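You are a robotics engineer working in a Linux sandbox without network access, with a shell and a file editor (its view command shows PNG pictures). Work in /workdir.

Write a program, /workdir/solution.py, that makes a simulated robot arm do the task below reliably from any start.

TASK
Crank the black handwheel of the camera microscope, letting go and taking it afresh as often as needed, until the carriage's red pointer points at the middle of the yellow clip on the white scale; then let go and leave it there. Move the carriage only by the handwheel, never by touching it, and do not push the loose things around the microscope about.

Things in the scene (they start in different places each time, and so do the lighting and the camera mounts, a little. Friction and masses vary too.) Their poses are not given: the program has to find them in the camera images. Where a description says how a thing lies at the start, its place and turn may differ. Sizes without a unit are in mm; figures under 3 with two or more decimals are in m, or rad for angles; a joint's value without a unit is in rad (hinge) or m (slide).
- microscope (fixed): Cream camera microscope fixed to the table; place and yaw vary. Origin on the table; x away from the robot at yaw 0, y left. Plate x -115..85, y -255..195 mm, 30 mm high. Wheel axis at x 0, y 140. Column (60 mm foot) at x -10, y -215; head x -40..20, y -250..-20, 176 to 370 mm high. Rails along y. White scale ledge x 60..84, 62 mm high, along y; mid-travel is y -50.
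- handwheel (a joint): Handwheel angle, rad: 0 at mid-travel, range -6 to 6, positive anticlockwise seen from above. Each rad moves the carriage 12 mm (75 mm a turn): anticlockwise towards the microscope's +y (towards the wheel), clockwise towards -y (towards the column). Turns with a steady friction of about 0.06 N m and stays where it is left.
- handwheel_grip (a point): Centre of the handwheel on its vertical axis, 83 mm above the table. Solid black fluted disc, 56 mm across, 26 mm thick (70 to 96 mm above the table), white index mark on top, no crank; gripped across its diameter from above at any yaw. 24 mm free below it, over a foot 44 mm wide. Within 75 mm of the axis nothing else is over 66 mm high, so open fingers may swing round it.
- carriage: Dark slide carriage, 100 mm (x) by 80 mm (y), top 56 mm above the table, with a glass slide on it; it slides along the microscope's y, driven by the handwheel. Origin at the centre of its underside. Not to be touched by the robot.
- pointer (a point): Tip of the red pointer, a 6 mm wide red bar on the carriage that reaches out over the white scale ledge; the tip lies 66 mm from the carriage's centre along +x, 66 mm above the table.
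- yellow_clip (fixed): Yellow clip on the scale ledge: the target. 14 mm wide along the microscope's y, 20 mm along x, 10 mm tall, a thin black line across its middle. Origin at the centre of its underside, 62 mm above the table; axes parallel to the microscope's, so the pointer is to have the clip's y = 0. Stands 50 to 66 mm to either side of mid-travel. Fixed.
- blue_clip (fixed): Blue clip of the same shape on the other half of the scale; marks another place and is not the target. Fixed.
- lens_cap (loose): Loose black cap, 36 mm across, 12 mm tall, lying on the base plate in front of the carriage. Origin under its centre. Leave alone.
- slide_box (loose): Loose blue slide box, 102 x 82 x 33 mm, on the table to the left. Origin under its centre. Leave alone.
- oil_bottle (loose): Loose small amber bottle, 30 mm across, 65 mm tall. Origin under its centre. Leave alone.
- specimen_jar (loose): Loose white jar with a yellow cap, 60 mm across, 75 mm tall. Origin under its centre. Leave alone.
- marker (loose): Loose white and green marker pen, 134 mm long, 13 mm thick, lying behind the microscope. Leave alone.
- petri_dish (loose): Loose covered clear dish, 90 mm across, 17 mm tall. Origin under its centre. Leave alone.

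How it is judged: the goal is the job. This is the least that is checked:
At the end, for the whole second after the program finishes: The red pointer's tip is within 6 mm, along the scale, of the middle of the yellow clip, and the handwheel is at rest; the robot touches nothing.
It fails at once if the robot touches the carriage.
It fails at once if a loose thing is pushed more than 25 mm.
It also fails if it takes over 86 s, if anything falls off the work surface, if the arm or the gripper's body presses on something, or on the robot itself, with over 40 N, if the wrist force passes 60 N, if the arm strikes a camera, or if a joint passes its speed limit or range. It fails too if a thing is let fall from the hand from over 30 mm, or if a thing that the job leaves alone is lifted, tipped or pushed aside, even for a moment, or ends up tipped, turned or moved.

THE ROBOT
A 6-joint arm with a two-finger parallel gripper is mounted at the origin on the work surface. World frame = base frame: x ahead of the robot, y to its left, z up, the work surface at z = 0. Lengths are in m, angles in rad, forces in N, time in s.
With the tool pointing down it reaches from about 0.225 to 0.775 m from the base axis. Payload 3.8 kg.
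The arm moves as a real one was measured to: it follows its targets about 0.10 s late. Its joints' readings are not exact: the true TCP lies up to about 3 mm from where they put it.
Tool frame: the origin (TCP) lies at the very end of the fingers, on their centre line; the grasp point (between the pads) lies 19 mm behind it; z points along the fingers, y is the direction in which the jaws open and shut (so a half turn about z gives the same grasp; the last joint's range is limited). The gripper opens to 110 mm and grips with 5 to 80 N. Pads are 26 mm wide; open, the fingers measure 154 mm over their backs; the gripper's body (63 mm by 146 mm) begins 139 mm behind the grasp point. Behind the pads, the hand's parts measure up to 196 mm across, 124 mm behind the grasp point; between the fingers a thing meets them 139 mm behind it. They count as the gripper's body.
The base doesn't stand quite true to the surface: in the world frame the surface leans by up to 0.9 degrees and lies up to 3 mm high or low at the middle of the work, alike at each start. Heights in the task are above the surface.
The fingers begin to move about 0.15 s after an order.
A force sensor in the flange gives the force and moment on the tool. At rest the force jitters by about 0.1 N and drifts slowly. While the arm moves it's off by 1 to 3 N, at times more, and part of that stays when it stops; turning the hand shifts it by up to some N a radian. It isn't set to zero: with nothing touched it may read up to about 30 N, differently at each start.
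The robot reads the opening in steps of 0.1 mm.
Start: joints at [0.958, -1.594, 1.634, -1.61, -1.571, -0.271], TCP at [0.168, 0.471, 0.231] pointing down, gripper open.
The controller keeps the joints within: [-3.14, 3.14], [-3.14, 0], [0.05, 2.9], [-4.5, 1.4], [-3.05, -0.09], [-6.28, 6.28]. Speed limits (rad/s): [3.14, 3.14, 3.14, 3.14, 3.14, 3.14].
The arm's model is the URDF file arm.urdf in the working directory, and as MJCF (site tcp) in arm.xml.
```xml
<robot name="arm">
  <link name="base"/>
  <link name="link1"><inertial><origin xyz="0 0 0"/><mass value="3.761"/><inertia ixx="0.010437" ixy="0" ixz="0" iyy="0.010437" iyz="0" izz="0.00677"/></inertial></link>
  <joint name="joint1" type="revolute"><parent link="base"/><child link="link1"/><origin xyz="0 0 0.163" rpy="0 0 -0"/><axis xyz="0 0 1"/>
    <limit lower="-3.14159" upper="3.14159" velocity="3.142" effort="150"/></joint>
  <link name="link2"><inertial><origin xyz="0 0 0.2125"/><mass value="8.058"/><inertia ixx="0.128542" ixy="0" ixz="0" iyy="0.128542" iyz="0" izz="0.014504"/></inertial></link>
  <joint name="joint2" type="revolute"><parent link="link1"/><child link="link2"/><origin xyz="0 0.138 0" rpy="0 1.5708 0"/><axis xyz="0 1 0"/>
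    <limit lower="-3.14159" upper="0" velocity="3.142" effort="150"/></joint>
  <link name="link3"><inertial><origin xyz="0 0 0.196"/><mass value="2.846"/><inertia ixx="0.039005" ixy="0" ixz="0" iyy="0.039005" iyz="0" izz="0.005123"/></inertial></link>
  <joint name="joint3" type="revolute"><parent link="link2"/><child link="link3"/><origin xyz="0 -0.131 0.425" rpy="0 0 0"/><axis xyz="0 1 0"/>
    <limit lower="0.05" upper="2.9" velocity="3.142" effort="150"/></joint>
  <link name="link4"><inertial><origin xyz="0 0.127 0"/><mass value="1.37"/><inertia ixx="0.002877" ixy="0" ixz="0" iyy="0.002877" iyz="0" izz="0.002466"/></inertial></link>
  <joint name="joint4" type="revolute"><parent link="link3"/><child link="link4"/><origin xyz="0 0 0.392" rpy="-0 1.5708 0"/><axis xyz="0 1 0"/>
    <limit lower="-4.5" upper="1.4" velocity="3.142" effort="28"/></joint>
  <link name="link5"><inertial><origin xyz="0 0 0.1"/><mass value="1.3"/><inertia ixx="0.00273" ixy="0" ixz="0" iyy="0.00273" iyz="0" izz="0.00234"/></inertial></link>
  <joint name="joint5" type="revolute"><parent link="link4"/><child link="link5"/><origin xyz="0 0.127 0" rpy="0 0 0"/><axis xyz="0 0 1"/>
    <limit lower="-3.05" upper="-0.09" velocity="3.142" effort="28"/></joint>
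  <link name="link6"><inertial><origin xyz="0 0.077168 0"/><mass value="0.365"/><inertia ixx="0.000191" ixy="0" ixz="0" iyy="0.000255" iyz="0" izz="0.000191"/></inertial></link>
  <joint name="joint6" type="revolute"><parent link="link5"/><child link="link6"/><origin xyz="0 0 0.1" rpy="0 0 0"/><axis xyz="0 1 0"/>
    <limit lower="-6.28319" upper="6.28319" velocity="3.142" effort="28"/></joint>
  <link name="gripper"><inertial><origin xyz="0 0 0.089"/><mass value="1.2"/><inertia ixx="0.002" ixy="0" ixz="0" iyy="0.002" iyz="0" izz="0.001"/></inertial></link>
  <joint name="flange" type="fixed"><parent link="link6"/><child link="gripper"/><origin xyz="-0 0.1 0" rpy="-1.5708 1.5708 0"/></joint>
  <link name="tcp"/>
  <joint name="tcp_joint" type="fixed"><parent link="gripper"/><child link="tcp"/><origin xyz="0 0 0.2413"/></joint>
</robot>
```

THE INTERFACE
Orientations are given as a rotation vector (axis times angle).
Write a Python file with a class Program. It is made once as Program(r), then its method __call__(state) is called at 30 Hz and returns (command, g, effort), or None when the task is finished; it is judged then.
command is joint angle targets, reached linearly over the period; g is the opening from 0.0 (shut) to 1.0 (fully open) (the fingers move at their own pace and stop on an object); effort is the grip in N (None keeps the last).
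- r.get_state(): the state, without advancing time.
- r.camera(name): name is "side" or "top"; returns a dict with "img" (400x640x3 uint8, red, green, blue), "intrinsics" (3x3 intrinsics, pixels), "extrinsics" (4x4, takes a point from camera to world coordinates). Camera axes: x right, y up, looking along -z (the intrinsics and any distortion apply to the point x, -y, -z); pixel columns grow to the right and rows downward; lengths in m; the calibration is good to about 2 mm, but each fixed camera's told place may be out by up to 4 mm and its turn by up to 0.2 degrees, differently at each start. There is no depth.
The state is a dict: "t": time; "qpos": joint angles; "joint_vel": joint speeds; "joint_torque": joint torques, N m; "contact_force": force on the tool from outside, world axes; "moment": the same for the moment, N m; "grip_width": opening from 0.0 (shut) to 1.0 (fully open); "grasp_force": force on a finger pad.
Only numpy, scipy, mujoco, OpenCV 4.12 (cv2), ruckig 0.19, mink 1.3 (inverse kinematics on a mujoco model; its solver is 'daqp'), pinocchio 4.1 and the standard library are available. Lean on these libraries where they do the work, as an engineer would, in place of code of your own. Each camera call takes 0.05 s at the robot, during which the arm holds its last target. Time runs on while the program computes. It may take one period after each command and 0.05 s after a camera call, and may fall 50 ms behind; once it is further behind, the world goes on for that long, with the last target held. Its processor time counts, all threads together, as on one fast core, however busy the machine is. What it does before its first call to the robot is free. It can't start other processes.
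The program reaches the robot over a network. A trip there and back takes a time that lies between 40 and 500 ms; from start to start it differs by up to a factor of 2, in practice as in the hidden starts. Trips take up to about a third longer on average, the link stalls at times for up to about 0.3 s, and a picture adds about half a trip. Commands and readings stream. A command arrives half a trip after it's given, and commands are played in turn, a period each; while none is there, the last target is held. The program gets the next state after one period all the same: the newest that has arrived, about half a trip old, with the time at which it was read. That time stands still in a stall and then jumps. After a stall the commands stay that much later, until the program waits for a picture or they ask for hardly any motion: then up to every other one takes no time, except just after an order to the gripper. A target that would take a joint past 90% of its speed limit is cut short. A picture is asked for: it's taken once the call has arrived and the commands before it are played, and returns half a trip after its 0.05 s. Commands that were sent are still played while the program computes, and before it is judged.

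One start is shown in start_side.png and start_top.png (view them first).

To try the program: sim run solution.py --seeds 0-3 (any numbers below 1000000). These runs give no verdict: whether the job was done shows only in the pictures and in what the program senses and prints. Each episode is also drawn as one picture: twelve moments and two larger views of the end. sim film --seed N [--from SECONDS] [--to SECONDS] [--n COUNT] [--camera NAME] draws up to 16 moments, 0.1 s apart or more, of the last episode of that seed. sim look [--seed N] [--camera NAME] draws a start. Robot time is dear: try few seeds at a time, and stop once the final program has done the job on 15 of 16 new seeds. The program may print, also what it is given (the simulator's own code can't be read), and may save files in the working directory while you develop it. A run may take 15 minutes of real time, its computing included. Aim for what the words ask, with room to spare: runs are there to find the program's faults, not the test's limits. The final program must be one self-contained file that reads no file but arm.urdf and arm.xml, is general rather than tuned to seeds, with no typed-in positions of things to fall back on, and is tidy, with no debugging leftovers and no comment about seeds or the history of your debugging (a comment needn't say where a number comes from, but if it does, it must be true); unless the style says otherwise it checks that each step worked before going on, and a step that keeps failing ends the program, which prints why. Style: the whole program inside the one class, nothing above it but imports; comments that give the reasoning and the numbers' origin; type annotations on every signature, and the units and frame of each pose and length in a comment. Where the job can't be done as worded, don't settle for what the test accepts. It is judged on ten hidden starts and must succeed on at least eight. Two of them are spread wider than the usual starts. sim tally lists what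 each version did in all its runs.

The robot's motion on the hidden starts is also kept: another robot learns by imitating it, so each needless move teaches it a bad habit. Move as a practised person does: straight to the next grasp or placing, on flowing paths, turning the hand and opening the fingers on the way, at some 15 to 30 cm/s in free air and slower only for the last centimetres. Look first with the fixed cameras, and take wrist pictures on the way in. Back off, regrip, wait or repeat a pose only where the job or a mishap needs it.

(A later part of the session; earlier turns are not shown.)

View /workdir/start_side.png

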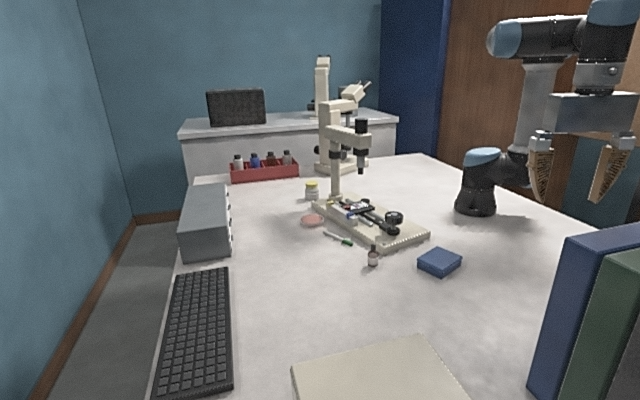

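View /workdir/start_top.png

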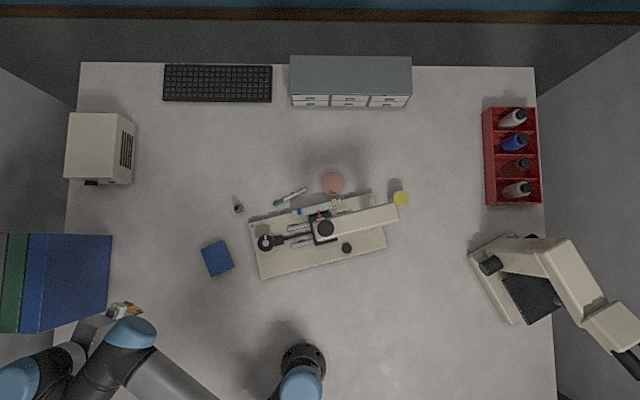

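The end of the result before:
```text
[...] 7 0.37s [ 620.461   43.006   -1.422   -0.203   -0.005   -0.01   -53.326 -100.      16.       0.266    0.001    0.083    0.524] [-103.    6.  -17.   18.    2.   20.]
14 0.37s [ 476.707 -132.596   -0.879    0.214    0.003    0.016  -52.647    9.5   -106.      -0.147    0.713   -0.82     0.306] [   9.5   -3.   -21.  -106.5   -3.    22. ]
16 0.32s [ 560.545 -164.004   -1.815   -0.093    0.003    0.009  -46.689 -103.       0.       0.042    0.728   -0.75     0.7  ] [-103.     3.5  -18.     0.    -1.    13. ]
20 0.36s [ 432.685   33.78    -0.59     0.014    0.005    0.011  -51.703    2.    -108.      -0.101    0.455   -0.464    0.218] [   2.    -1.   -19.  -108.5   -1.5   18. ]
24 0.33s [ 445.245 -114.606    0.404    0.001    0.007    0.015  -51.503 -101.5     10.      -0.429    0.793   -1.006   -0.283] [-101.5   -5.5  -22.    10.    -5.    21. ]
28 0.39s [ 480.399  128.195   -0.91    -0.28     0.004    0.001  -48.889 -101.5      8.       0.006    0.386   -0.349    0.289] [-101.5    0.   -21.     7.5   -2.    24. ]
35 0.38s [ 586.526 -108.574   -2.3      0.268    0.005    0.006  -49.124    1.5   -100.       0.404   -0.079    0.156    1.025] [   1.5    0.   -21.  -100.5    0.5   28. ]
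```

```bash
cd /workdir; python - <<'E'
s=open('solution.py').read()
def rp(a,b):
    global s
    assert s.count(a)==1,a
    s=s.replace(a,b)
rp('''            dark = np.convolve(np.minimum(left, right) - screw, np.hanning(15), "same")
            yaw = yaws[dark.argmax()]
''','''            near = abs(yaws - yaws[np.argmax(np.minimum(left, right) - screw)]) < 0.2
            yaw = np.average(yaws[near], weights=np.exp(-4 * screw[near]))  # the dark line's middle
''')
rp("rounds=4, fine=2","rounds=6, fine=3");rp("self.CARRIAGE], 4, fine=6","self.CARRIAGE], 6, fine=6")
rp('''                slopes *= weight[:, None]
''','''                # What a mere change of the faces' brightness would do tells nothing about places.
                slopes -= basis @ self._regress(basis, slopes, weight[:, None], prior)[0]
                slopes *= weight[:, None]
''')
rp('''                luma, _ = self._regress(basis, seen[:, None], weight[:, None],
                                        np.eye(len(self.face_paint)) / 40 ** 2)
''','''                basis = basis.reshape(len(seen), -1)
                luma, _ = self._regress(basis, seen[:, None], weight[:, None], prior)
''')
rp('''        steps = np.diag(self.STEP)
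''','''        steps, prior = np.diag(self.STEP), np.eye(len(self.face_paint)) / 40 ** 2
''')
open('solution.py','w').write(s)
E
export OMP_NUM_THREADS=1 OPENBLAS_NUM_THREADS=1; python dev/off.py
cat > dev/tail.py <<'E'

import pickle as _pk, time as _tm
_Base=Program
class Program(_Base):
    def __init__(s,r):
        s.L=dict(top=[],side=[],log=[],scenes=[]);s.fn='/workdir/data/r%d.pkl'%(_tm.time()*1e6)
        class W:
            def camera(_,n):
                c=r.camera(n);s.L[n].append(c);s.L['scenes'].append(s.scene.copy());return c
            def get_state(_):return r.get_state()
        super().__init__(W())
    def __call__(s,st):
        o=super().__call__(st)
        s.L['log'].append((st,s.position.copy(),s.rotation.as_matrix(),s.force_zero.copy(),s.opening,s.arm.q))
        if o is None:
            s.L['scenes'].append(s.scene.copy());_pk.dump(s.L,open(s.fn,'wb'));print('FILE',s.fn)
        return o
E
cat > dev/go.sh <<'E'
cd /workdir; cat solution.py dev/tail.py > dev/logged.py; sim run dev/logged.py --seeds $1 > /tmp/out.txt; grep -v FILE /tmp/out.txt
awk '/^seed/{s=$2+0} /FILE/{system("mv "$2" /workdir/data/run"s".pkl")}' /tmp/out.txt
E
bash dev/go.sh 0-1
```

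```text
0 0.60s [ 493.841  -46.843   -0.756   -0.293    0.011    0.006  -46.044 -100.5     16.       0.262   -0.348    0.417    0.366] [-100.5    2.   -26.    15.     4.5   27. ]
1 0.67s [ 598.056   77.104    0.31     0.267    0.01     0.012  -48.252 -100.       8.       0.142   -0.576    0.546   -0.036] [-96. -24. -11.   8.  -9.  16.]
4 0.54s [ 628.246 -100.529   -1.659   -0.256    0.006    0.008  -47.042 -105.       8.       0.087    0.591   -0.557    0.579] [-96.   -9.  -22.    7.5  -2.   20. ]
7 0.57s [ 623.337   43.585   -2.273   -0.176    0.009   -0.     -53.292 -107.5     16.       0.374    0.142   -0.007    0.816] [-107.5    0.5  -22.    16.5   -1.5   27. ]
14 0.58s [ 476.899 -132.428   -0.889    0.215    0.004    0.017  -52.781    9.    -106.      -0.159    0.747   -0.859    0.306] [   9.    -2.5  -21.  -106.5   -2.5   22. ]
16 0.48s [ 561.018 -163.709   -2.05    -0.092    0.004    0.008  -46.884 -103.5      0.       0.056    0.799   -0.819    0.794] [-103.5    1.5  -18.     0.    -2.    13. ]
20 0.55s [ 432.626   34.022   -0.643    0.014    0.006    0.013  -52.045    2.    -108.      -0.103    0.481   -0.489    0.238] [   2.    -1.5  -19.  -109.    -1.5   18. ]
24 0.49s [ 445.69  -114.582    0.65     0.002    0.008    0.014  -51.822 -101.5     10.      -0.506    0.876   -1.12    -0.406] [-101.5   -3.5  -22.    10.    -3.    20. ]
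28 0.65s [ 480.8    127.794   -1.133   -0.28     0.004    0.     -48.499 -101.       8.       0.011    0.473   -0.427    0.36 ] [-101.    -1.5  -21.     8.    -3.    24. ]
35 0.63s [ 586.371 -108.494   -2.507    0.268    0.005    0.006  -48.994    1.5   -100.       0.454   -0.129    0.218    1.127] [   1.5   -1.   -21.  -100.5   -1.    28. ]
seed 0: ran (10.78 s, 0.62 s of it while the program computed)
  peaks (forces smoothed over 0.04 s; joint_speed as a share of its limit): {'wrist_N': 29.64, 'joint_speed': 0.51}
  printed:
    Stopped: the hand met 35 N while turning
seed 1: ran (7.39 s, 0.75 s of it while the program computed)
  peaks (forces smoothed over 0.04 s; joint_speed as a share of its limit): {'wrist_N': 43.01, 'joint_speed': 0.19}
  printed:
    Stopped: the hand met 44 N while turning
seed 0 drawn, picture: /workdir/pics/film_12_0.png
seed 1 drawn, picture: /workdir/pics/film_12_1.png
2 run
```

View /workdir/pics/film_12_0.png

```bash
cd /workdir; cat > dev/log.py <<'E'
import pickle,sys,numpy as np,mujoco
np.set_printoptions(precision=1,suppress=True,linewidth=200,sign=' ',floatmode='fixed')
m=mujoco.MjModel.from_xml_path('arm.xml');d=mujoco.MjData(m)
for s in sys.argv[2:]:
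    L=pickle.load(open(f'data/run{s}.pkl','rb'))['log'];k0=next(i for i,l in enumerate(L) if l[4]<.6);p0=L[k0][1];print('seed',s,p0*1000)
    for i in list(range(0,k0,15))+list(range(k0,len(L),int(sys.argv[1]))):
        st,p,R,f0,o,q=L[i];d.qpos[:]=st['qpos'];mujoco.mj_kinematics(m,d);Rm=d.site_xmat[0].reshape(3,3)
        print(i,f"t{st['t']:.2f} o{o:.2f} w{st['grip_width']*110:.1f} g{st['grasp_force']:.1f} q6 {q[5]:.2f} {st['qpos'][5]:.2f} Ftool",(st['contact_force']-f0)@Rm,'cmd',(p-p0)[:2]*1000,'act',(d.site_xpos[0]-p0)*1000,f"Mz {st['moment'][2]:.2f}")
E
python dev/log.py 2 0 1
```

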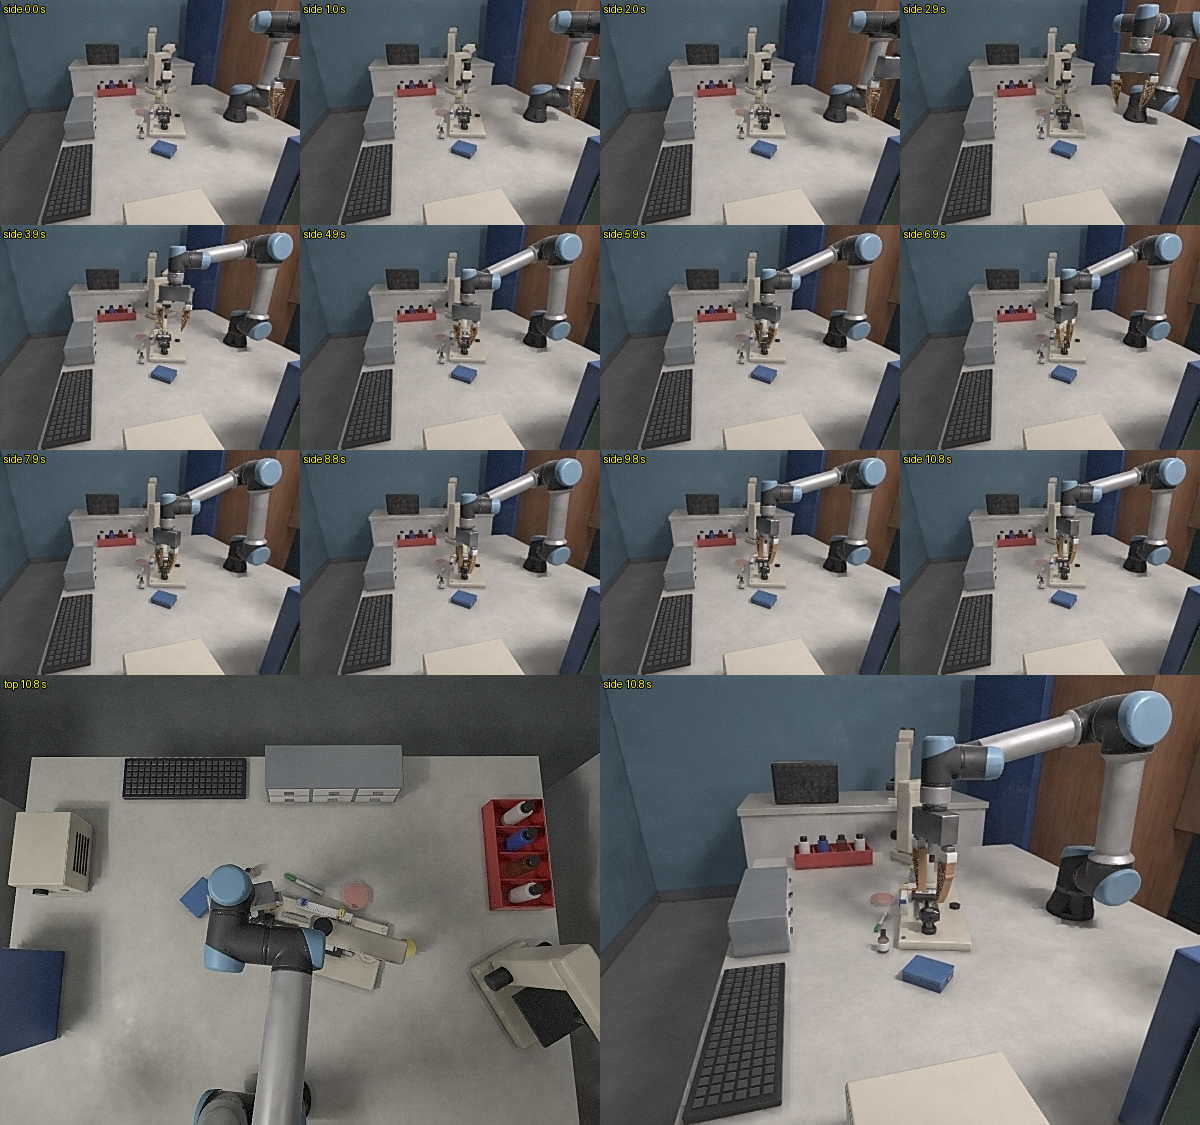

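```text
seed 0 [ 534.7   86.4   75.4]
0 t0.00 o0.85 w110.0 g0.0 q6 -0.27 -0.27 Ftool [ 0.0  0.0  0.0] cmd [-367.1  384.7] act [-367.1  384.7  155.7] Mz 0.09
15 t1.80 o0.85 w96.4 g0.0 q6 -0.34 -0.27 Ftool [-0.6  0.9  0.3] cmd [-335.3  351.4] act [-365.8  383.3  155.7] Mz 0.09
30 t2.32 o0.85 w93.5 g0.0 q6 -0.58 -0.38 Ftool [-1.7  1.9 -1.7] cmd [-243.6  255.3] act [-322.2  337.8  155.9] Mz 0.09
45 t2.80 o0.85 w93.5 g0.0 q6 -0.83 -0.61 Ftool [-0.6 -1.3  1.7] cmd [-147.2  154.2] act [-231.1  242.5  153.8] Mz 0.08
60 t3.31 o0.85 w93.5 g0.0 q6 -1.04 -0.86 Ftool [ 0.3 -2.2  0.4] cmd [-52.4  54.9] act [-134.3  141.2  144.3] Mz 0.08
75 t3.79 o0.85 w93.5 g0.0 q6 -1.14 -1.06 Ftool [ 0.6 -1.3 -1.1] cmd [-0.5  0.5] act [-43.4  45.9 115.2] Mz 0.08
90 t4.33 o0.00 w93.5 g0.0 q6 -1.14 -1.14 Ftool [ 0.2 -0.0  0.6] cmd [ 0.0  0.0] act [-0.3  0.2 19.7] Mz 0.08
92 t4.38 o0.00 w93.5 g0.0 q6 -1.14 -1.14 Ftool [-0.5  0.3 -0.1] cmd [ 0.0  0.0] act [-0.2  0.1 13.8] Mz 0.09
94 t4.46 o0.00 w93.5 g0.0 q6 -1.14 -1.14 Ftool [-0.2 -0.7  0.2] cmd [ 0.0  0.0] act [-0.2  0.0  6.5] Mz 0.08
96 t4.52 o0.00 w93.5 g0.0 q6 -1.14 -1.14 Ftool [ 0.3 -0.1  0.0] cmd [ 0.0  0.0] act [-0.2  0.0  3.1] Mz 0.09
98 t4.58 o0.00 w93.5 g0.0 q6 -1.14 -1.14 Ftool [ 0.2 -0.1 -0.1] cmd [ 0.0  0.0] act [-0.1  0.0  1.1] Mz 0.08
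100 t4.66 o0.00 w93.5 g0.0 q6 -1.14 -1.14 Ftool [ 0.1  0.0 -0.2] cmd [ 0.0  0.0] act [-0.1  0.0  0.2] Mz 0.09
102 t4.69 o0.00 w93.5 g0.0 q6 -1.14 -1.14 Ftool [-0.0  0.2 -0.2] cmd [ 0.0  0.0] act [-0.1  0.0  0.1] Mz 0.08
104 t4.80 o0.00 w79.4 g0.0 q6 -1.14 -1.14 Ftool [-0.2  0.0  0.0] cmd [ 0.0  0.0] act [-0.0  0.0 -0.0] Mz 0.08
106 t4.87 o0.00 w54.9 g10.1 q6 -1.14 -1.14 Ftool [-0.8 -8.8  5.5] cmd [ 0.0 -0.0] act [ 0.0 -0.0  0.0] Mz 0.12
108 t4.92 o0.00 w53.3 g20.0 q6 -1.14 -1.14 Ftool [-1.6 -9.6  5.4] cmd [ 0.1 -0.1] act [ 0.8 -0.5  0.2] Mz 0.14
110 t4.98 o0.00 w53.3 g20.0 q6 -1.13 -1.14 Ftool [-2.1 -9.2  5.5] cmd [ 0.2 -0.1] act [ 0.8 -0.5  0.2] Mz 0.14
112 t5.07 o0.00 w53.3 g20.0 q6 -1.12 -1.14 Ftool [-1.7 -9.2  5.3] cmd [ 0.3 -0.2] act [ 0.8 -0.5  0.2] Mz 0.14
114 t5.13 o0.00 w53.3 g20.0 q6 -1.10 -1.14 Ftool [-1.6 -9.1  5.2] cmd [ 0.4 -0.2] act [ 0.8 -0.5  0.2] Mz 0.13
116 t5.19 o0.00 w53.3 g20.0 q6 -1.06 -1.14 Ftool [-1.8 -9.1  5.1] cmd [ 0.4 -0.3] act [ 0.8 -0.5  0.2] Mz 0.13
118 t5.26 o0.00 w53.3 g20.0 q6 -1.01 -1.14 Ftool [-1.6 -8.4  4.4] cmd [ 0.5 -0.3] act [ 0.9 -0.5  0.2] Mz 0.15
120 t5.33 o0.00 w53.3 g20.0 q6 -0.95 -1.14 Ftool [-1.7 -7.7  4.2] cmd [ 0.5 -0.3] act [ 0.9 -0.5  0.1] Mz 0.15
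122 t5.40 o0.00 w53.3 g20.0 q6 -0.87 -1.13 Ftool [-1.6 -6.6  4.0] cmd [ 0.6 -0.4] act [ 0.9 -0.6  0.1] Mz 0.14
124 t5.43 o0.00 w53.3 g20.0 q6 -0.78 -1.13 Ftool [-1.4 -6.9  3.6] cmd [ 0.6 -0.4] act [ 0.9 -0.6  0.1] Mz 0.14
126 t5.50 o0.00 w53.3 g20.0 q6 -0.68 -1.11 Ftool [-0.7 -6.6  3.6] cmd [ 0.6 -0.4] act [ 1.0 -0.6  0.1] Mz 0.14
128 t5.60 o0.00 w53.3 g20.0 q6 -0.58 -1.06 Ftool [-1.4 -6.7  3.0] cmd [ 0.6 -0.5] act [ 1.0 -0.6  0.1] Mz 0.16
130 t5.67 o0.00 w53.3 g20.0 q6 -0.47 -1.02 Ftool [-2.7 -8.2  2.6] cmd [ 0.6 -0.5] act [ 1.1 -0.7  0.1] Mz 0.16
132 t5.72 o0.00 w53.3 g20.0 q6 -0.36 -0.96 Ftool [-2.7 -9.4  2.9] cmd [ 0.6 -0.5] act [ 1.2 -0.7  0.1] Mz 0.17
134 t5.80 o0.00 w53.3 g20.0 q6 -0.26 -0.88 Ftool [-3.9 -9.5  4.4] cmd [ 0.7 -0.6] act [ 1.3 -0.8  0.1] Mz 0.17
136 t5.87 o0.00 w53.3 g20.0 q6 -0.15 -0.79 Ftool [ -4.4 -11.3   4.9] cmd [ 0.7 -0.6] act [ 1.4 -0.9  0.2] Mz 0.18
138 t5.93 o0.00 w53.3 g20.0 q6 -0.04 -0.69 Ftool [ -7.6 -11.4   5.0] cmd [ 0.7 -0.6] act [ 1.5 -1.1  0.2] Mz 0.17
140 t6.00 o0.00 w53.3 g20.0 q6 0.06 -0.59 Ftool [ -9.3 -12.0   5.7] cmd [ 0.7 -0.7] act [ 1.6 -1.2  0.2] Mz 0.18
142 t6.03 o0.00 w53.3 g20.0 q6 0.17 -0.55 Ftool [ -8.4 -11.8   5.8] cmd [ 0.7 -0.7] act [ 1.6 -1.3  0.2] Mz 0.17
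144 t6.09 o0.00 w53.3 g20.0 q6 0.28 -0.45 Ftool [-10.5 -12.7   7.5] cmd [ 0.7 -0.7] act [ 1.7 -1.4  0.2] Mz 0.17
146 t6.19 o0.00 w53.3 g20.0 q6 0.38 -0.29 Ftool [-11.3 -14.5   7.2] cmd [ 0.6 -0.7] act [ 1.7 -1.7  0.2] Mz 0.17
148 t6.27 o0.00 w53.3 g20.0 q6 0.49 -0.17 Ftool [-11.9 -14.5   7.3] cmd [ 0.6 -0.7] act [ 1.8 -1.9  0.2] Mz 0.17
150 t6.33 o0.00 w53.3 g20.0 q6 0.60 -0.06 Ftool [-13.8 -14.6   6.2] cmd [ 0.6 -0.7] act [ 1.8 -2.1  0.2] Mz 0.18
152 t6.39 o0.00 w53.3 g20.0 q6 0.70 0.03 Ftool [-15.7 -14.3   7.2] cmd [ 0.6 -0.7] act [ 1.7 -2.2  0.2] Mz 0.17
154 t6.45 o0.00 w53.3 g20.0 q6 0.81 0.13 Ftool [-16.6 -13.3   7.1] cmd [ 0.6 -0.7] act [ 1.7 -2.4  0.2] Mz 0.17
156 t6.51 o0.00 w53.3 g20.0 q6 0.92 0.22 Ftool [-16.0 -15.1   6.7] cmd [ 0.6 -0.7] act [ 1.7 -2.5  0.2] Mz 0.17
158 t6.58 o0.00 w53.3 g20.0 q6 1.02 0.34 Ftool [-18.8 -14.5   5.8] cmd [ 0.6 -0.7] act [ 1.6 -2.7  0.2] Mz 0.17
160 t6.62 o0.00 w53.3 g20.0 q6 1.13 0.41 Ftool [-19.3 -13.7   5.0] cmd [ 0.6 -0.7] act [ 1.6 -2.8  0.2] Mz 0.18
162 t6.69 o0.00 w53.3 g20.0 q6 1.24 0.51 Ftool [-22.5 -11.7   3.9] cmd [ 0.7 -0.7] act [ 1.5 -2.9  0.2] Mz 0.17
164 t6.78 o0.00 w53.3 g20.0 q6 1.34 0.66 Ftool [-22.2 -13.6   3.6] cmd [ 0.7 -0.7] act [ 1.3 -3.1  0.2] Mz 0.18
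166 t6.88 o0.00 w53.3 g20.0 q6 1.45 0.81 Ftool [-24.1 -12.1   0.6] cmd [ 0.7 -0.7] act [ 1.2 -3.2  0.1] Mz 0.20
168 t6.92 o0.00 w53.3 g20.0 q6 1.56 0.89 Ftool [-23.1 -12.6   0.3] cmd [ 0.7 -0.7] act [ 1.1 -3.3  0.1] Mz 0.19
170 t7.00 o0.00 w53.3 g20.0 q6 1.66 1.01 Ftool [-24.8 -11.3  -0.3] cmd [ 0.8 -0.7] act [ 0.9 -3.4  0.1] Mz 0.21
172 t7.07 o0.00 w53.3 g20.0 q6 1.77 1.11 Ftool [-26.1 -11.4  -1.8] cmd [ 0.8 -0.7] act [ 0.8 -3.4  0.1] Mz 0.20
174 t7.13 o0.00 w53.3 g20.0 q6 1.88 1.22 Ftool [-26.5 -11.1  -3.5] cmd [ 0.9 -0.7] act [ 0.6 -3.4  0.1] Mz 0.21
176 t7.19 o0.00 w53.3 g20.0 q6 1.98 1.31 Ftool [-27.1  -9.8  -4.3] cmd [ 0.9 -0.8] act [ 0.5 -3.4  0.0] Mz 0.20
178 t7.27 o0.00 w53.3 g20.0 q6 2.09 1.43 Ftool [-27.8  -9.9  -4.3] cmd [ 1.0 -0.8] act [ 0.3 -3.4  0.0] Mz 0.21
180 t7.33 o0.00 w53.3 g20.0 q6 2.20 1.54 Ftool [-30.0  -7.7  -5.3] cmd [ 1.1 -0.9] act [ 0.2 -3.4 -0.0] Mz 0.22
182 t7.40 o0.00 w53.3 g20.0 q6 2.30 1.65 Ftool [-30.2  -7.6  -8.0] cmd [ 1.2 -1.0] act [ 0.1 -3.4 -0.1] Mz 0.23
184 t7.47 o0.00 w53.3 g20.0 q6 2.41 1.75 Ftool [-30.5  -7.0  -7.5] cmd [ 1.3 -1.1] act [-0.0 -3.3 -0.1] Mz 0.23
186 t7.52 o0.00 w53.3 g20.0 q6 2.51 1.83 Ftool [-31.5  -5.3  -8.2] cmd [ 1.3 -1.2] act [-0.1 -3.3 -0.1] Mz 0.23
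188 t7.58 o0.00 w53.3 g20.0 q6 2.62 1.94 Ftool [-31.9  -3.3  -8.6] cmd [ 1.4 -1.4] act [-0.2 -3.2 -0.1] Mz 0.23
190 t7.67 o0.00 w53.3 g20.0 q6 2.73 2.07 Ftool [-33.4  -3.9  -9.4] cmd [ 1.5 -1.6] act [-0.3 -3.1 -0.2] Mz 0.22
192 t7.73 o0.85 w53.3 g20.0 q6 2.83 2.18 Ftool [-32.8  -2.9 -11.8] cmd [ 1.5 -1.8] act [-0.4 -3.0 -0.2] Mz 0.23
194 t7.80 o0.85 w53.3 g20.0 q6 2.83 2.29 Ftool [-32.7  -0.8 -12.3] cmd [ 1.5 -1.8] act [-0.4 -2.9 -0.2] Mz 0.23
196 t7.85 o0.85 w53.3 g20.0 q6 2.83 2.37 Ftool [-33.0   0.8 -13.2] cmd [ 1.5 -1.8] act [-0.5 -2.9 -0.3] Mz 0.23
198 t7.90 o0.85 w53.3 g20.0 q6 2.83 2.45 Ftool [-33.1   0.2 -14.1] cmd [ 1.5 -1.8] act [-0.5 -2.8 -0.3] Mz 0.24
200 t7.97 o0.85 w53.3 g20.0 q6 2.83 2.55 Ftool [-33.8   2.3 -14.4] cmd [ 1.5 -1.8] act [-0.5 -2.8 -0.3] Mz 0.23
202 t8.07 o0.85 w53.3 g20.0 q6 2.83 2.71 Ftool [-33.9   2.7 -15.3] cmd [ 1.5 -1.8] act [-0.6 -2.6 -0.3] Mz 0.23
204 t8.12 o0.85 w53.3 g20.0 q6 2.83 2.78 Ftool [-33.7   4.5 -15.9] cmd [ 1.5 -1.8] act [-0.6 -2.6 -0.3] Mz 0.19
206 t8.18 o0.85 w55.0 g2.0 q6 2.83 2.82 Ftool [-12.7   5.3   0.2] cmd [ 1.5 -1.8] act [-0.4 -2.5 -0.3] Mz 0.01
208 t8.26 o0.85 w76.1 g0.0 q6 2.83 2.83 Ftool [-7.4  5.5 -0.3] cmd [ 1.5 -1.8] act [ 1.5 -1.8  0.1] Mz 0.02
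210 t8.32 o0.85 w89.2 g0.0 q6 2.83 2.83 Ftool [-8.3  5.9 -0.2] cmd [ 1.5 -1.8] act [ 1.5 -1.8  0.0] Mz 0.03
212 t8.39 o0.85 w92.4 g0.0 q6 2.83 2.83 Ftool [-8.5  5.5 -0.3] cmd [ 1.5 -1.8] act [ 1.5 -1.8 -0.0] Mz 0.01
214 t8.47 o0.85 w93.3 g0.0 q6 2.83 2.83 Ftool [-8.4  5.2 -0.4] cmd [ 1.5 -1.8] act [ 1.5 -1.8 -0.0] Mz 0.03
216 t8.53 o0.85 w93.4 g0.0 q6 2.83 2.83 Ftool [-8.2  5.0 -0.3] cmd [ 1.5 -1.8] act [ 1.5 -1.8 -0.0] Mz 0.01
218 t8.57 o0.85 w93.5 g0.0 q6 2.83 2.83 Ftool [-8.3  5.4 -0.2] cmd [ 1.5 -1.8] act [ 1.5 -1.8 -0.0] Mz 0.02
220 t8.64 o0.85 w93.5 g0.0 q6 2.83 2.83 Ftool [-8.5  5.3 -0.1] cmd [ 1.5 -1.8] act [ 1.5 -1.8 -0.0] Mz 0.02
222 t8.72 o0.85 w93.5 g0.0 q6 2.83 2.83 Ftool [-7.6  5.3  0.1] cmd [ 1.5 -1.8] act [ 1.5 -1.8  0.4] Mz 0.01
224 t8.79 o0.85 w93.5 g0.0 q6 2.83 2.83 Ftool [-7.3  5.3  0.8] cmd [ 1.5 -1.8] act [ 1.4 -1.8  1.9] Mz 0.02
226 t8.87 o0.85 w93.5 g0.0 q6 2.83 2.83 Ftool [-8.3  4.9  1.8] cmd [ 1.5 -1.8] act [ 1.4 -1.7  5.4] Mz 0.02
228 t8.93 o0.85 w93.5 g0.0 q6 2.83 2.83 Ftool [-9.5  4.8  0.7] cmd [ 1.5 -1.8] act [ 1.4 -1.8 10.7] Mz 0.02
230 t9.00 o0.85 w93.5 g0.0 q6 2.83 2.83 Ftool [-8.3  5.9 -0.0] cmd [ 1.5 -1.8] act [ 1.4 -1.8 17.6] Mz 0.02
232 t9.07 o0.85 w93.5 g0.0 q6 2.83 2.83 Ftool [-8.8  5.8  0.3] cmd [ 1.5 -1.8] act [ 1.5 -1.8 25.7] Mz 0.02
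234 t9.12 o0.85 w93.5 g0.0 q6 2.83 2.83 Ftool [-7.5  5.2 -0.7] cmd [ 1.5 -1.8] act [ 1.6 -1.8 33.1] Mz 0.02
236 t9.19 o0.85 w93.5 g0.0 q6 2.83 2.83 Ftool [-7.9  6.5 -0.0] cmd [ 1.5 -1.8] act [ 1.6 -1.8 41.4] Mz 0.02
seed 1 [ 561.8  211.4   77.1]
0 t0.00 o0.85 w110.0 g0.0 q6 -0.27 -0.27 Ftool [ 0.0  0.0  0.0] cmd [-394.2  259.7] act [-394.2  259.7  154.0] Mz 0.10
15 t1.69 o0.85 w94.1 g0.0 q6 -0.31 -0.28 Ftool [-0.1  1.2  0.2] cmd [-355.8  234.3] act [-389.9  256.8  154.0] Mz 0.09
30 t2.22 o0.85 w93.5 g0.0 q6 -0.42 -0.35 Ftool [-0.6 -0.4  1.3] cmd [-244.9  161.3] act [-312.9  206.3  154.2] Mz 0.11
45 t2.71 o0.85 w93.5 g0.0 q6 -0.53 -0.46 Ftool [ 2.0 -0.7 -0.9] cmd [-128.4   84.6] act [-200.2  132.2  149.7] Mz 0.10
60 t3.21 o0.85 w93.5 g0.0 q6 -0.64 -0.58 Ftool [ 0.3 -0.9  2.5] cmd [-20.3  13.4] act [-84.5  56.0 130.9] Mz 0.12
75 t3.71 o0.85 w93.5 g0.0 q6 -0.67 -0.66 Ftool [ 0.9 -0.2  0.9] cmd [-0.0  0.0] act [-3.1  2.0 51.6] Mz 0.12
84 t4.02 o0.00 w93.5 g0.0 q6 -0.67 -0.67 Ftool [ 1.3  1.1  1.0] cmd [ 0.0  0.0] act [-0.2 -0.0  7.3] Mz 0.13
86 t4.08 o0.00 w93.5 g0.0 q6 -0.67 -0.67 Ftool [ 0.4  0.0  0.1] cmd [ 0.0  0.0] act [-0.2 -0.0  3.3] Mz 0.13
88 t4.14 o0.00 w93.5 g0.0 q6 -0.67 -0.67 Ftool [-0.1  0.1 -0.0] cmd [ 0.0  0.0] act [-0.1 -0.0  1.3] Mz 0.13
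90 t4.21 o0.00 w93.5 g0.0 q6 -0.67 -0.67 Ftool [ 0.2 -0.1  0.1] cmd [ 0.0  0.0] act [-0.1 -0.0  0.3] Mz 0.13
92 t4.27 o0.00 w93.5 g0.0 q6 -0.67 -0.67 Ftool [ 0.1  0.0 -0.1] cmd [ 0.0  0.0] act [-0.1 -0.0  0.0] Mz 0.13
94 t4.35 o0.00 w86.7 g0.0 q6 -0.67 -0.67 Ftool [ 0.0  0.2 -0.2] cmd [ 0.0  0.0] act [-0.0 -0.0 -0.0] Mz 0.11
96 t4.42 o0.00 w66.5 g20.1 q6 -0.67 -0.67 Ftool [ -2.7 -44.1  16.9] cmd [ 0.1 -0.1] act [ 1.4 -1.5  0.3] Mz 0.11
98 t4.45 o0.00 w62.2 g20.1 q6 -0.67 -0.67 Ftool [ -1.7 -41.7  18.0] cmd [ 0.4 -0.3] act [ 2.7 -3.3  0.3] Mz 0.06
100 t4.55 o0.00 w60.1 g20.0 q6 -0.67 -0.67 Ftool [ -2.3 -40.3  16.0] cmd [ 0.6 -0.6] act [ 3.3 -4.3  0.2] Mz 0.05
102 t4.61 o0.85 w59.9 g20.0 q6 -0.67 -0.67 Ftool [ -2.2 -40.0  16.2] cmd [ 0.8 -0.8] act [ 3.3 -4.4  0.2] Mz 0.05
104 t4.67 o0.85 w59.6 g20.0 q6 -0.67 -0.67 Ftool [ -1.8 -40.2  16.2] cmd [ 0.8 -0.8] act [ 3.4 -4.5  0.2] Mz 0.04
106 t4.74 o0.85 w59.1 g20.0 q6 -0.67 -0.67 Ftool [ -2.3 -40.5  16.0] cmd [ 0.8 -0.8] act [ 3.6 -4.7  0.2] Mz 0.04
108 t4.82 o0.85 w58.5 g20.0 q6 -0.67 -0.67 Ftool [ -2.6 -39.7  16.0] cmd [ 0.8 -0.8] act [ 3.8 -4.9  0.2] Mz 0.04
110 t4.87 o0.85 w57.9 g20.0 q6 -0.67 -0.67 Ftool [ -2.4 -40.5  15.8] cmd [ 0.8 -0.8] act [ 4.0 -5.1  0.2] Mz 0.04
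112 t4.94 o0.85 w62.5 g5.3 q6 -0.67 -0.67 Ftool [  1.4 -11.7   2.9] cmd [ 0.8 -0.8] act [ 3.4 -4.5 -0.0] Mz 0.05
114 t5.01 o0.85 w82.2 g0.0 q6 -0.67 -0.67 Ftool [ 0.1  0.6  0.2] cmd [ 0.8 -0.8] act [ 1.2 -1.5 -0.2] Mz 0.13
116 t5.08 o0.85 w91.2 g0.0 q6 -0.67 -0.67 Ftool [-0.3  0.0  0.1] cmd [ 0.8 -0.8] act [ 0.9 -1.0 -0.1] Mz 0.12
118 t5.15 o0.85 w93.0 g0.0 q6 -0.67 -0.67 Ftool [-0.2 -0.5 -0.3] cmd [ 0.8 -0.8] act [ 0.9 -0.9 -0.0] Mz 0.13
120 t5.22 o0.85 w93.4 g0.0 q6 -0.67 -0.67 Ftool [-0.2 -0.4 -0.1] cmd [ 0.8 -0.8] act [ 0.8 -0.8 -0.0] Mz 0.13
122 t5.28 o0.85 w93.4 g0.0 q6 -0.67 -0.67 Ftool [-0.5 -0.7 -0.1] cmd [ 0.8 -0.8] act [ 0.8 -0.8  0.0] Mz 0.14
124 t5.35 o0.85 w93.5 g0.0 q6 -0.67 -0.67 Ftool [ 0.2 -0.7  0.6] cmd [ 0.8 -0.8] act [ 0.8 -0.8  0.7] Mz 0.12
126 t5.40 o0.85 w93.5 g0.0 q6 -0.67 -0.67 Ftool [ 0.4 -0.7  1.1] cmd [ 0.8 -0.8] act [ 0.7 -0.8  1.9] Mz 0.13
128 t5.47 o0.85 w93.5 g0.0 q6 -0.67 -0.67 Ftool [ 0.1 -0.3  1.4] cmd [ 0.8 -0.8] act [ 0.7 -0.8  5.4] Mz 0.13
130 t5.55 o0.85 w93.5 g0.0 q6 -0.67 -0.67 Ftool [-0.5 -1.1  0.7] cmd [ 0.8 -0.8] act [ 0.7 -0.8 11.4] Mz 0.13
132 t5.62 o0.85 w93.5 g0.0 q6 -0.67 -0.67 Ftool [-0.3  0.5  1.2] cmd [ 0.8 -0.8] act [ 0.7 -0.8 18.5] Mz 0.13
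134 t5.68 o0.85 w93.5 g0.0 q6 -0.67 -0.67 Ftool [-0.4 -0.2  1.5] cmd [ 0.8 -0.8] act [ 0.8 -0.8 26.8] Mz 0.12
136 t5.75 o0.85 w93.5 g0.0 q6 -0.67 -0.67 Ftool [-1.6  0.6  1.0] cmd [ 0.8 -0.8] act [ 0.9 -0.8 35.3] Mz 0.13
138 t5.81 o0.85 w93.5 g0.0 q6 -0.67 -0.67 Ftool [ 0.6 -0.1  0.7] cmd [ 0.8 -0.8] act [ 0.9 -0.8 42.3] Mz 0.12
140 t5.88 o0.85 w93.5 g0.0 q6 -0.67 -0.67 Ftool [-0.1  0.1  0.3] cmd [ 0.8 -0.8] act [ 1.0 -0.8 50.0] Mz 0.13
```

```bash
cd /workdir; cat > dev/ed.py <<'E'
s=open('/workdir/solution.py').read()
def rp(a,b):
    global s
    assert s.count(a)==1,(s.count(a),a)
    s=s.replace(a,b);open('/workdir/solution.py','w').write(s)
def between(a,b,new):
    i=s.index(a);rp(s[i:s.index(b,i)],new)
E
PYTHONPATH=dev python - <<'E'
from ed import *
between('    def _centre','    def _force','''    def _centre(self) -> None:
        """Go where the wheel draws the hand: the cameras place its axis only to some mm.

        The arm yields about 1 mm to 10 N, so its joints show the pull, and unlike the force
        sensor they do not drift as the hand turns. The yielded place lies between the target
        and the true axis, so following it cannot overshoot, however late the readings are.
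        """
        pull = self._tcp()[:2, 3] - self.position[:2]  # m, world
        self.position = self.position + np.r_[0.3 * pull, 0]

    def _tcp(self) -> np.ndarray:
        """The TCP's pose by the joints' readings: 4 x 4, tool to world, m."""
        self.sensed.update(np.array(self.state["qpos"]))
        return self.sensed.get_transform_frame_to_world("tcp", "site").as_matrix()

''')
rp('''        self.arm = mink.Configuration(model)
''','''        self.arm = mink.Configuration(model)  # as commanded
        self.sensed = mink.Configuration(model)  # as read
''')
rp('''        self.arm.update(np.array(self.state["qpos"]))
        tcp = self.arm.get_transform_frame_to_world("tcp", "site").as_matrix()
''','''        tcp = self._tcp()
        self.arm.update(self.sensed.q)
''')
rp('''            self._guard("while turning")
''','''            # The sensor's zero wanders as the hand turns; following it slowly leaves the knocks.
            self.force_zero += self._force() * self.PERIOD / 1.5
            self._guard("while turning")
''')
rp("GRIP = 20.0","GRIP = 14.0");rp("FORCE_LIMIT = 35.0","FORCE_LIMIT = 40.0")
rp("abs(excess) < 6 and","excess < 1.5 and")
rp('''                self._fit(views, [self.YAW, self.CARRIAGE], rounds=6, fine=3)
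''','''                self._fit(views, [self.YAW], rounds=4, fine=2, blur=2.0)
                self._fit(views, [self.YAW, self.CARRIAGE], rounds=4, fine=3, blur=1.0)
''')
rp("self.CARRIAGE], 6, fine=6)","self.CARRIAGE], rounds=5)")
rp("rounds=3, fine=6","rounds=3")
rp("rounds: int, fine: int) -> None:","rounds: int, fine: int = 6,\n             blur: float = 0.5) -> None:")
rp("windows.append(self._window(view, outline.min(0), outline.max(0), fine))","windows.append(dict(self._window(view, outline.min(0), outline.max(0), fine), blur=blur))")
rp('self._detail(window["ycc"][..., 0])','self._detail(window["ycc"][..., 0], blur)')
rp('self._detail(self._soften(self._cover(window, scene)))','self._detail(self._soften(self._cover(window, scene)), blur)')
rp('self._detail(self._soften(picture))','self._detail(self._soften(picture), window["blur"])')
rp('''picture: np.ndarray) -> np.ndarray:
        """Take out the local mean, and the uneven lighting with it."""
        return picture - cv2.blur(picture, (9, 9))''','''picture: np.ndarray, blur: float) -> np.ndarray:
        """Smooth by blur (pixels) and take out the local mean, and the uneven lighting with it."""
        width = 5 + 2 * round(4 * blur)
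        return cv2.GaussianBlur(picture, (0, 0), blur) - cv2.blur(picture, (width, width))''')
E
cat >> dev/off.py <<'E'
if len(sys.argv)>1:
  f=Program._fit
  def g(s,*a,**k):print('   ',s.scene);f(s,*a,**k)
  Program._fit=g
  for s in sys.argv[1:]:
    P=Program(R(pickle.load(open(f'data/s{s}.pkl','rb'))));P._survey();P._fit(P._look(),[3,4,5,6],20);print(s,P.scene)
E
export OMP_NUM_THREADS=1 OPENBLAS_NUM_THREADS=1; python dev/off.py 1 7 28
```

```text
0 0.82s [ 493.697  -46.791   -1.477   -0.293    0.006    0.007  -46.062 -100.5     16.       0.387   -0.365    0.459    0.666] [-100.5   -2.   -26.    15.    -0.5   27. ]
1 0.90s [ 604.138   76.703   -1.096    0.267    0.011    0.009  -48.984 -115.       8.      -0.19     1.147   -1.06     0.242] [-96.5 -19.5 -17.    7.5  -1.   19. ]
4 0.73s [ 628.275 -100.416   -1.697   -0.256    0.006    0.008  -47.045 -105.5      8.       0.09     0.602   -0.566    0.593] [-96.   -9.5 -22.    7.5  -2.5  20. ]
7 0.76s [ 623.88    42.391   -2.374   -0.161    0.007    0.012  -52.408 -106.      16.       0.375    0.194   -0.052    0.847] [-96.  -13.  -23.   15.   -2.5  28. ]
14 0.78s [ 476.875 -132.4     -0.905    0.215    0.004    0.016  -52.724    9.    -106.      -0.156    0.746   -0.858    0.314] [   9.    -2.5  -21.  -106.5   -2.5   22. ]
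16 0.66s [ 561.04  -163.496   -2.123   -0.092    0.005    0.008  -47.033 -103.5      0.       0.051    0.847   -0.871    0.82 ] [-103.5    0.5  -18.    -0.5   -2.    13. ]
20 0.80s [ 432.628   33.997   -0.691    0.015    0.006    0.012  -52.003    2.    -108.      -0.098    0.489   -0.495    0.257] [   2.    -2.   -19.  -108.5   -2.5   18. ]
24 0.66s [ 445.731 -114.684    0.472    0.002    0.007    0.014  -51.824 -101.5     10.      -0.484    0.892   -1.131   -0.327] [-101.5   -3.5  -22.    10.    -3.5   20. ]
28 0.86s [ 480.792  127.574   -1.198   -0.278    0.003   -0.     -48.377 -101.       8.       0.023    0.475   -0.426    0.383] [-101.   -1.  -21.    8.   -3.   24.]
35 0.82s [ 586.393 -108.338   -2.521    0.268    0.006    0.006  -49.168    1.    -100.       0.452   -0.115    0.202    1.13 ] [   1.5   -1.   -21.  -101.    -0.5   28. ]
    [ 598.7     77.117    0.       0.243    0.       0.     -50.       8.    -108.       0.       0.       0.       0.   ]
    [ 605.476   75.045   -2.731    0.268    0.       0.     -50.       8.    -108.       0.096    1.2     -1.032    0.832]
    [ 605.204   74.823   -1.59     0.27     0.       0.     -47.177 -114.       8.      -0.069    1.062   -0.954    0.434]
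    [ 604.138   76.703   -1.096    0.267    0.011    0.009  -48.984 -115.       8.      -0.19     1.147   -1.06     0.242]
1 [ 604.119   76.795   -1.059    0.267    0.012    0.01   -49.072 -115.       8.      -0.199    1.153   -1.068    0.228]
    [ 618.071   42.814    0.      -0.201    0.       0.     -50.       8.    -108.       0.       0.       0.       0.   ]
    [ 621.049   41.106   -3.455   -0.173    0.       0.     -50.       8.    -108.       0.496    0.415   -0.207    1.216]
    [ 623.57    41.79    -2.961   -0.164    0.       0.     -51.912 -108.      16.       0.44     0.318   -0.14     1.047]
    [ 623.88    42.391   -2.374   -0.161    0.007    0.012  -52.408 -106.      16.       0.375    0.194   -0.052    0.847]
7 [ 623.982   42.671   -2.268   -0.16     0.008    0.012  -52.588 -106.      16.       0.37     0.153   -0.018    0.814]
    [ 476.673  129.934    0.      -0.292    0.       0.     -50.       8.    -108.       0.       0.       0.       0.   ]
    [ 479.624  128.369   -1.911   -0.278    0.       0.     -50.       8.    -108.       0.234    0.322   -0.247    0.644]
    [ 480.564  127.602   -1.678   -0.276    0.       0.     -49.352 -102.       8.       0.101    0.515   -0.447    0.548]
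    [ 480.792  127.574   -1.198   -0.278    0.003   -0.     -48.377 -101.       8.       0.023    0.475   -0.426    0.383]
28 [ 479.914  127.753   -1.008   -0.274    0.007    0.015  -48.358 -101.       8.       0.021    0.395   -0.354    0.322]
```

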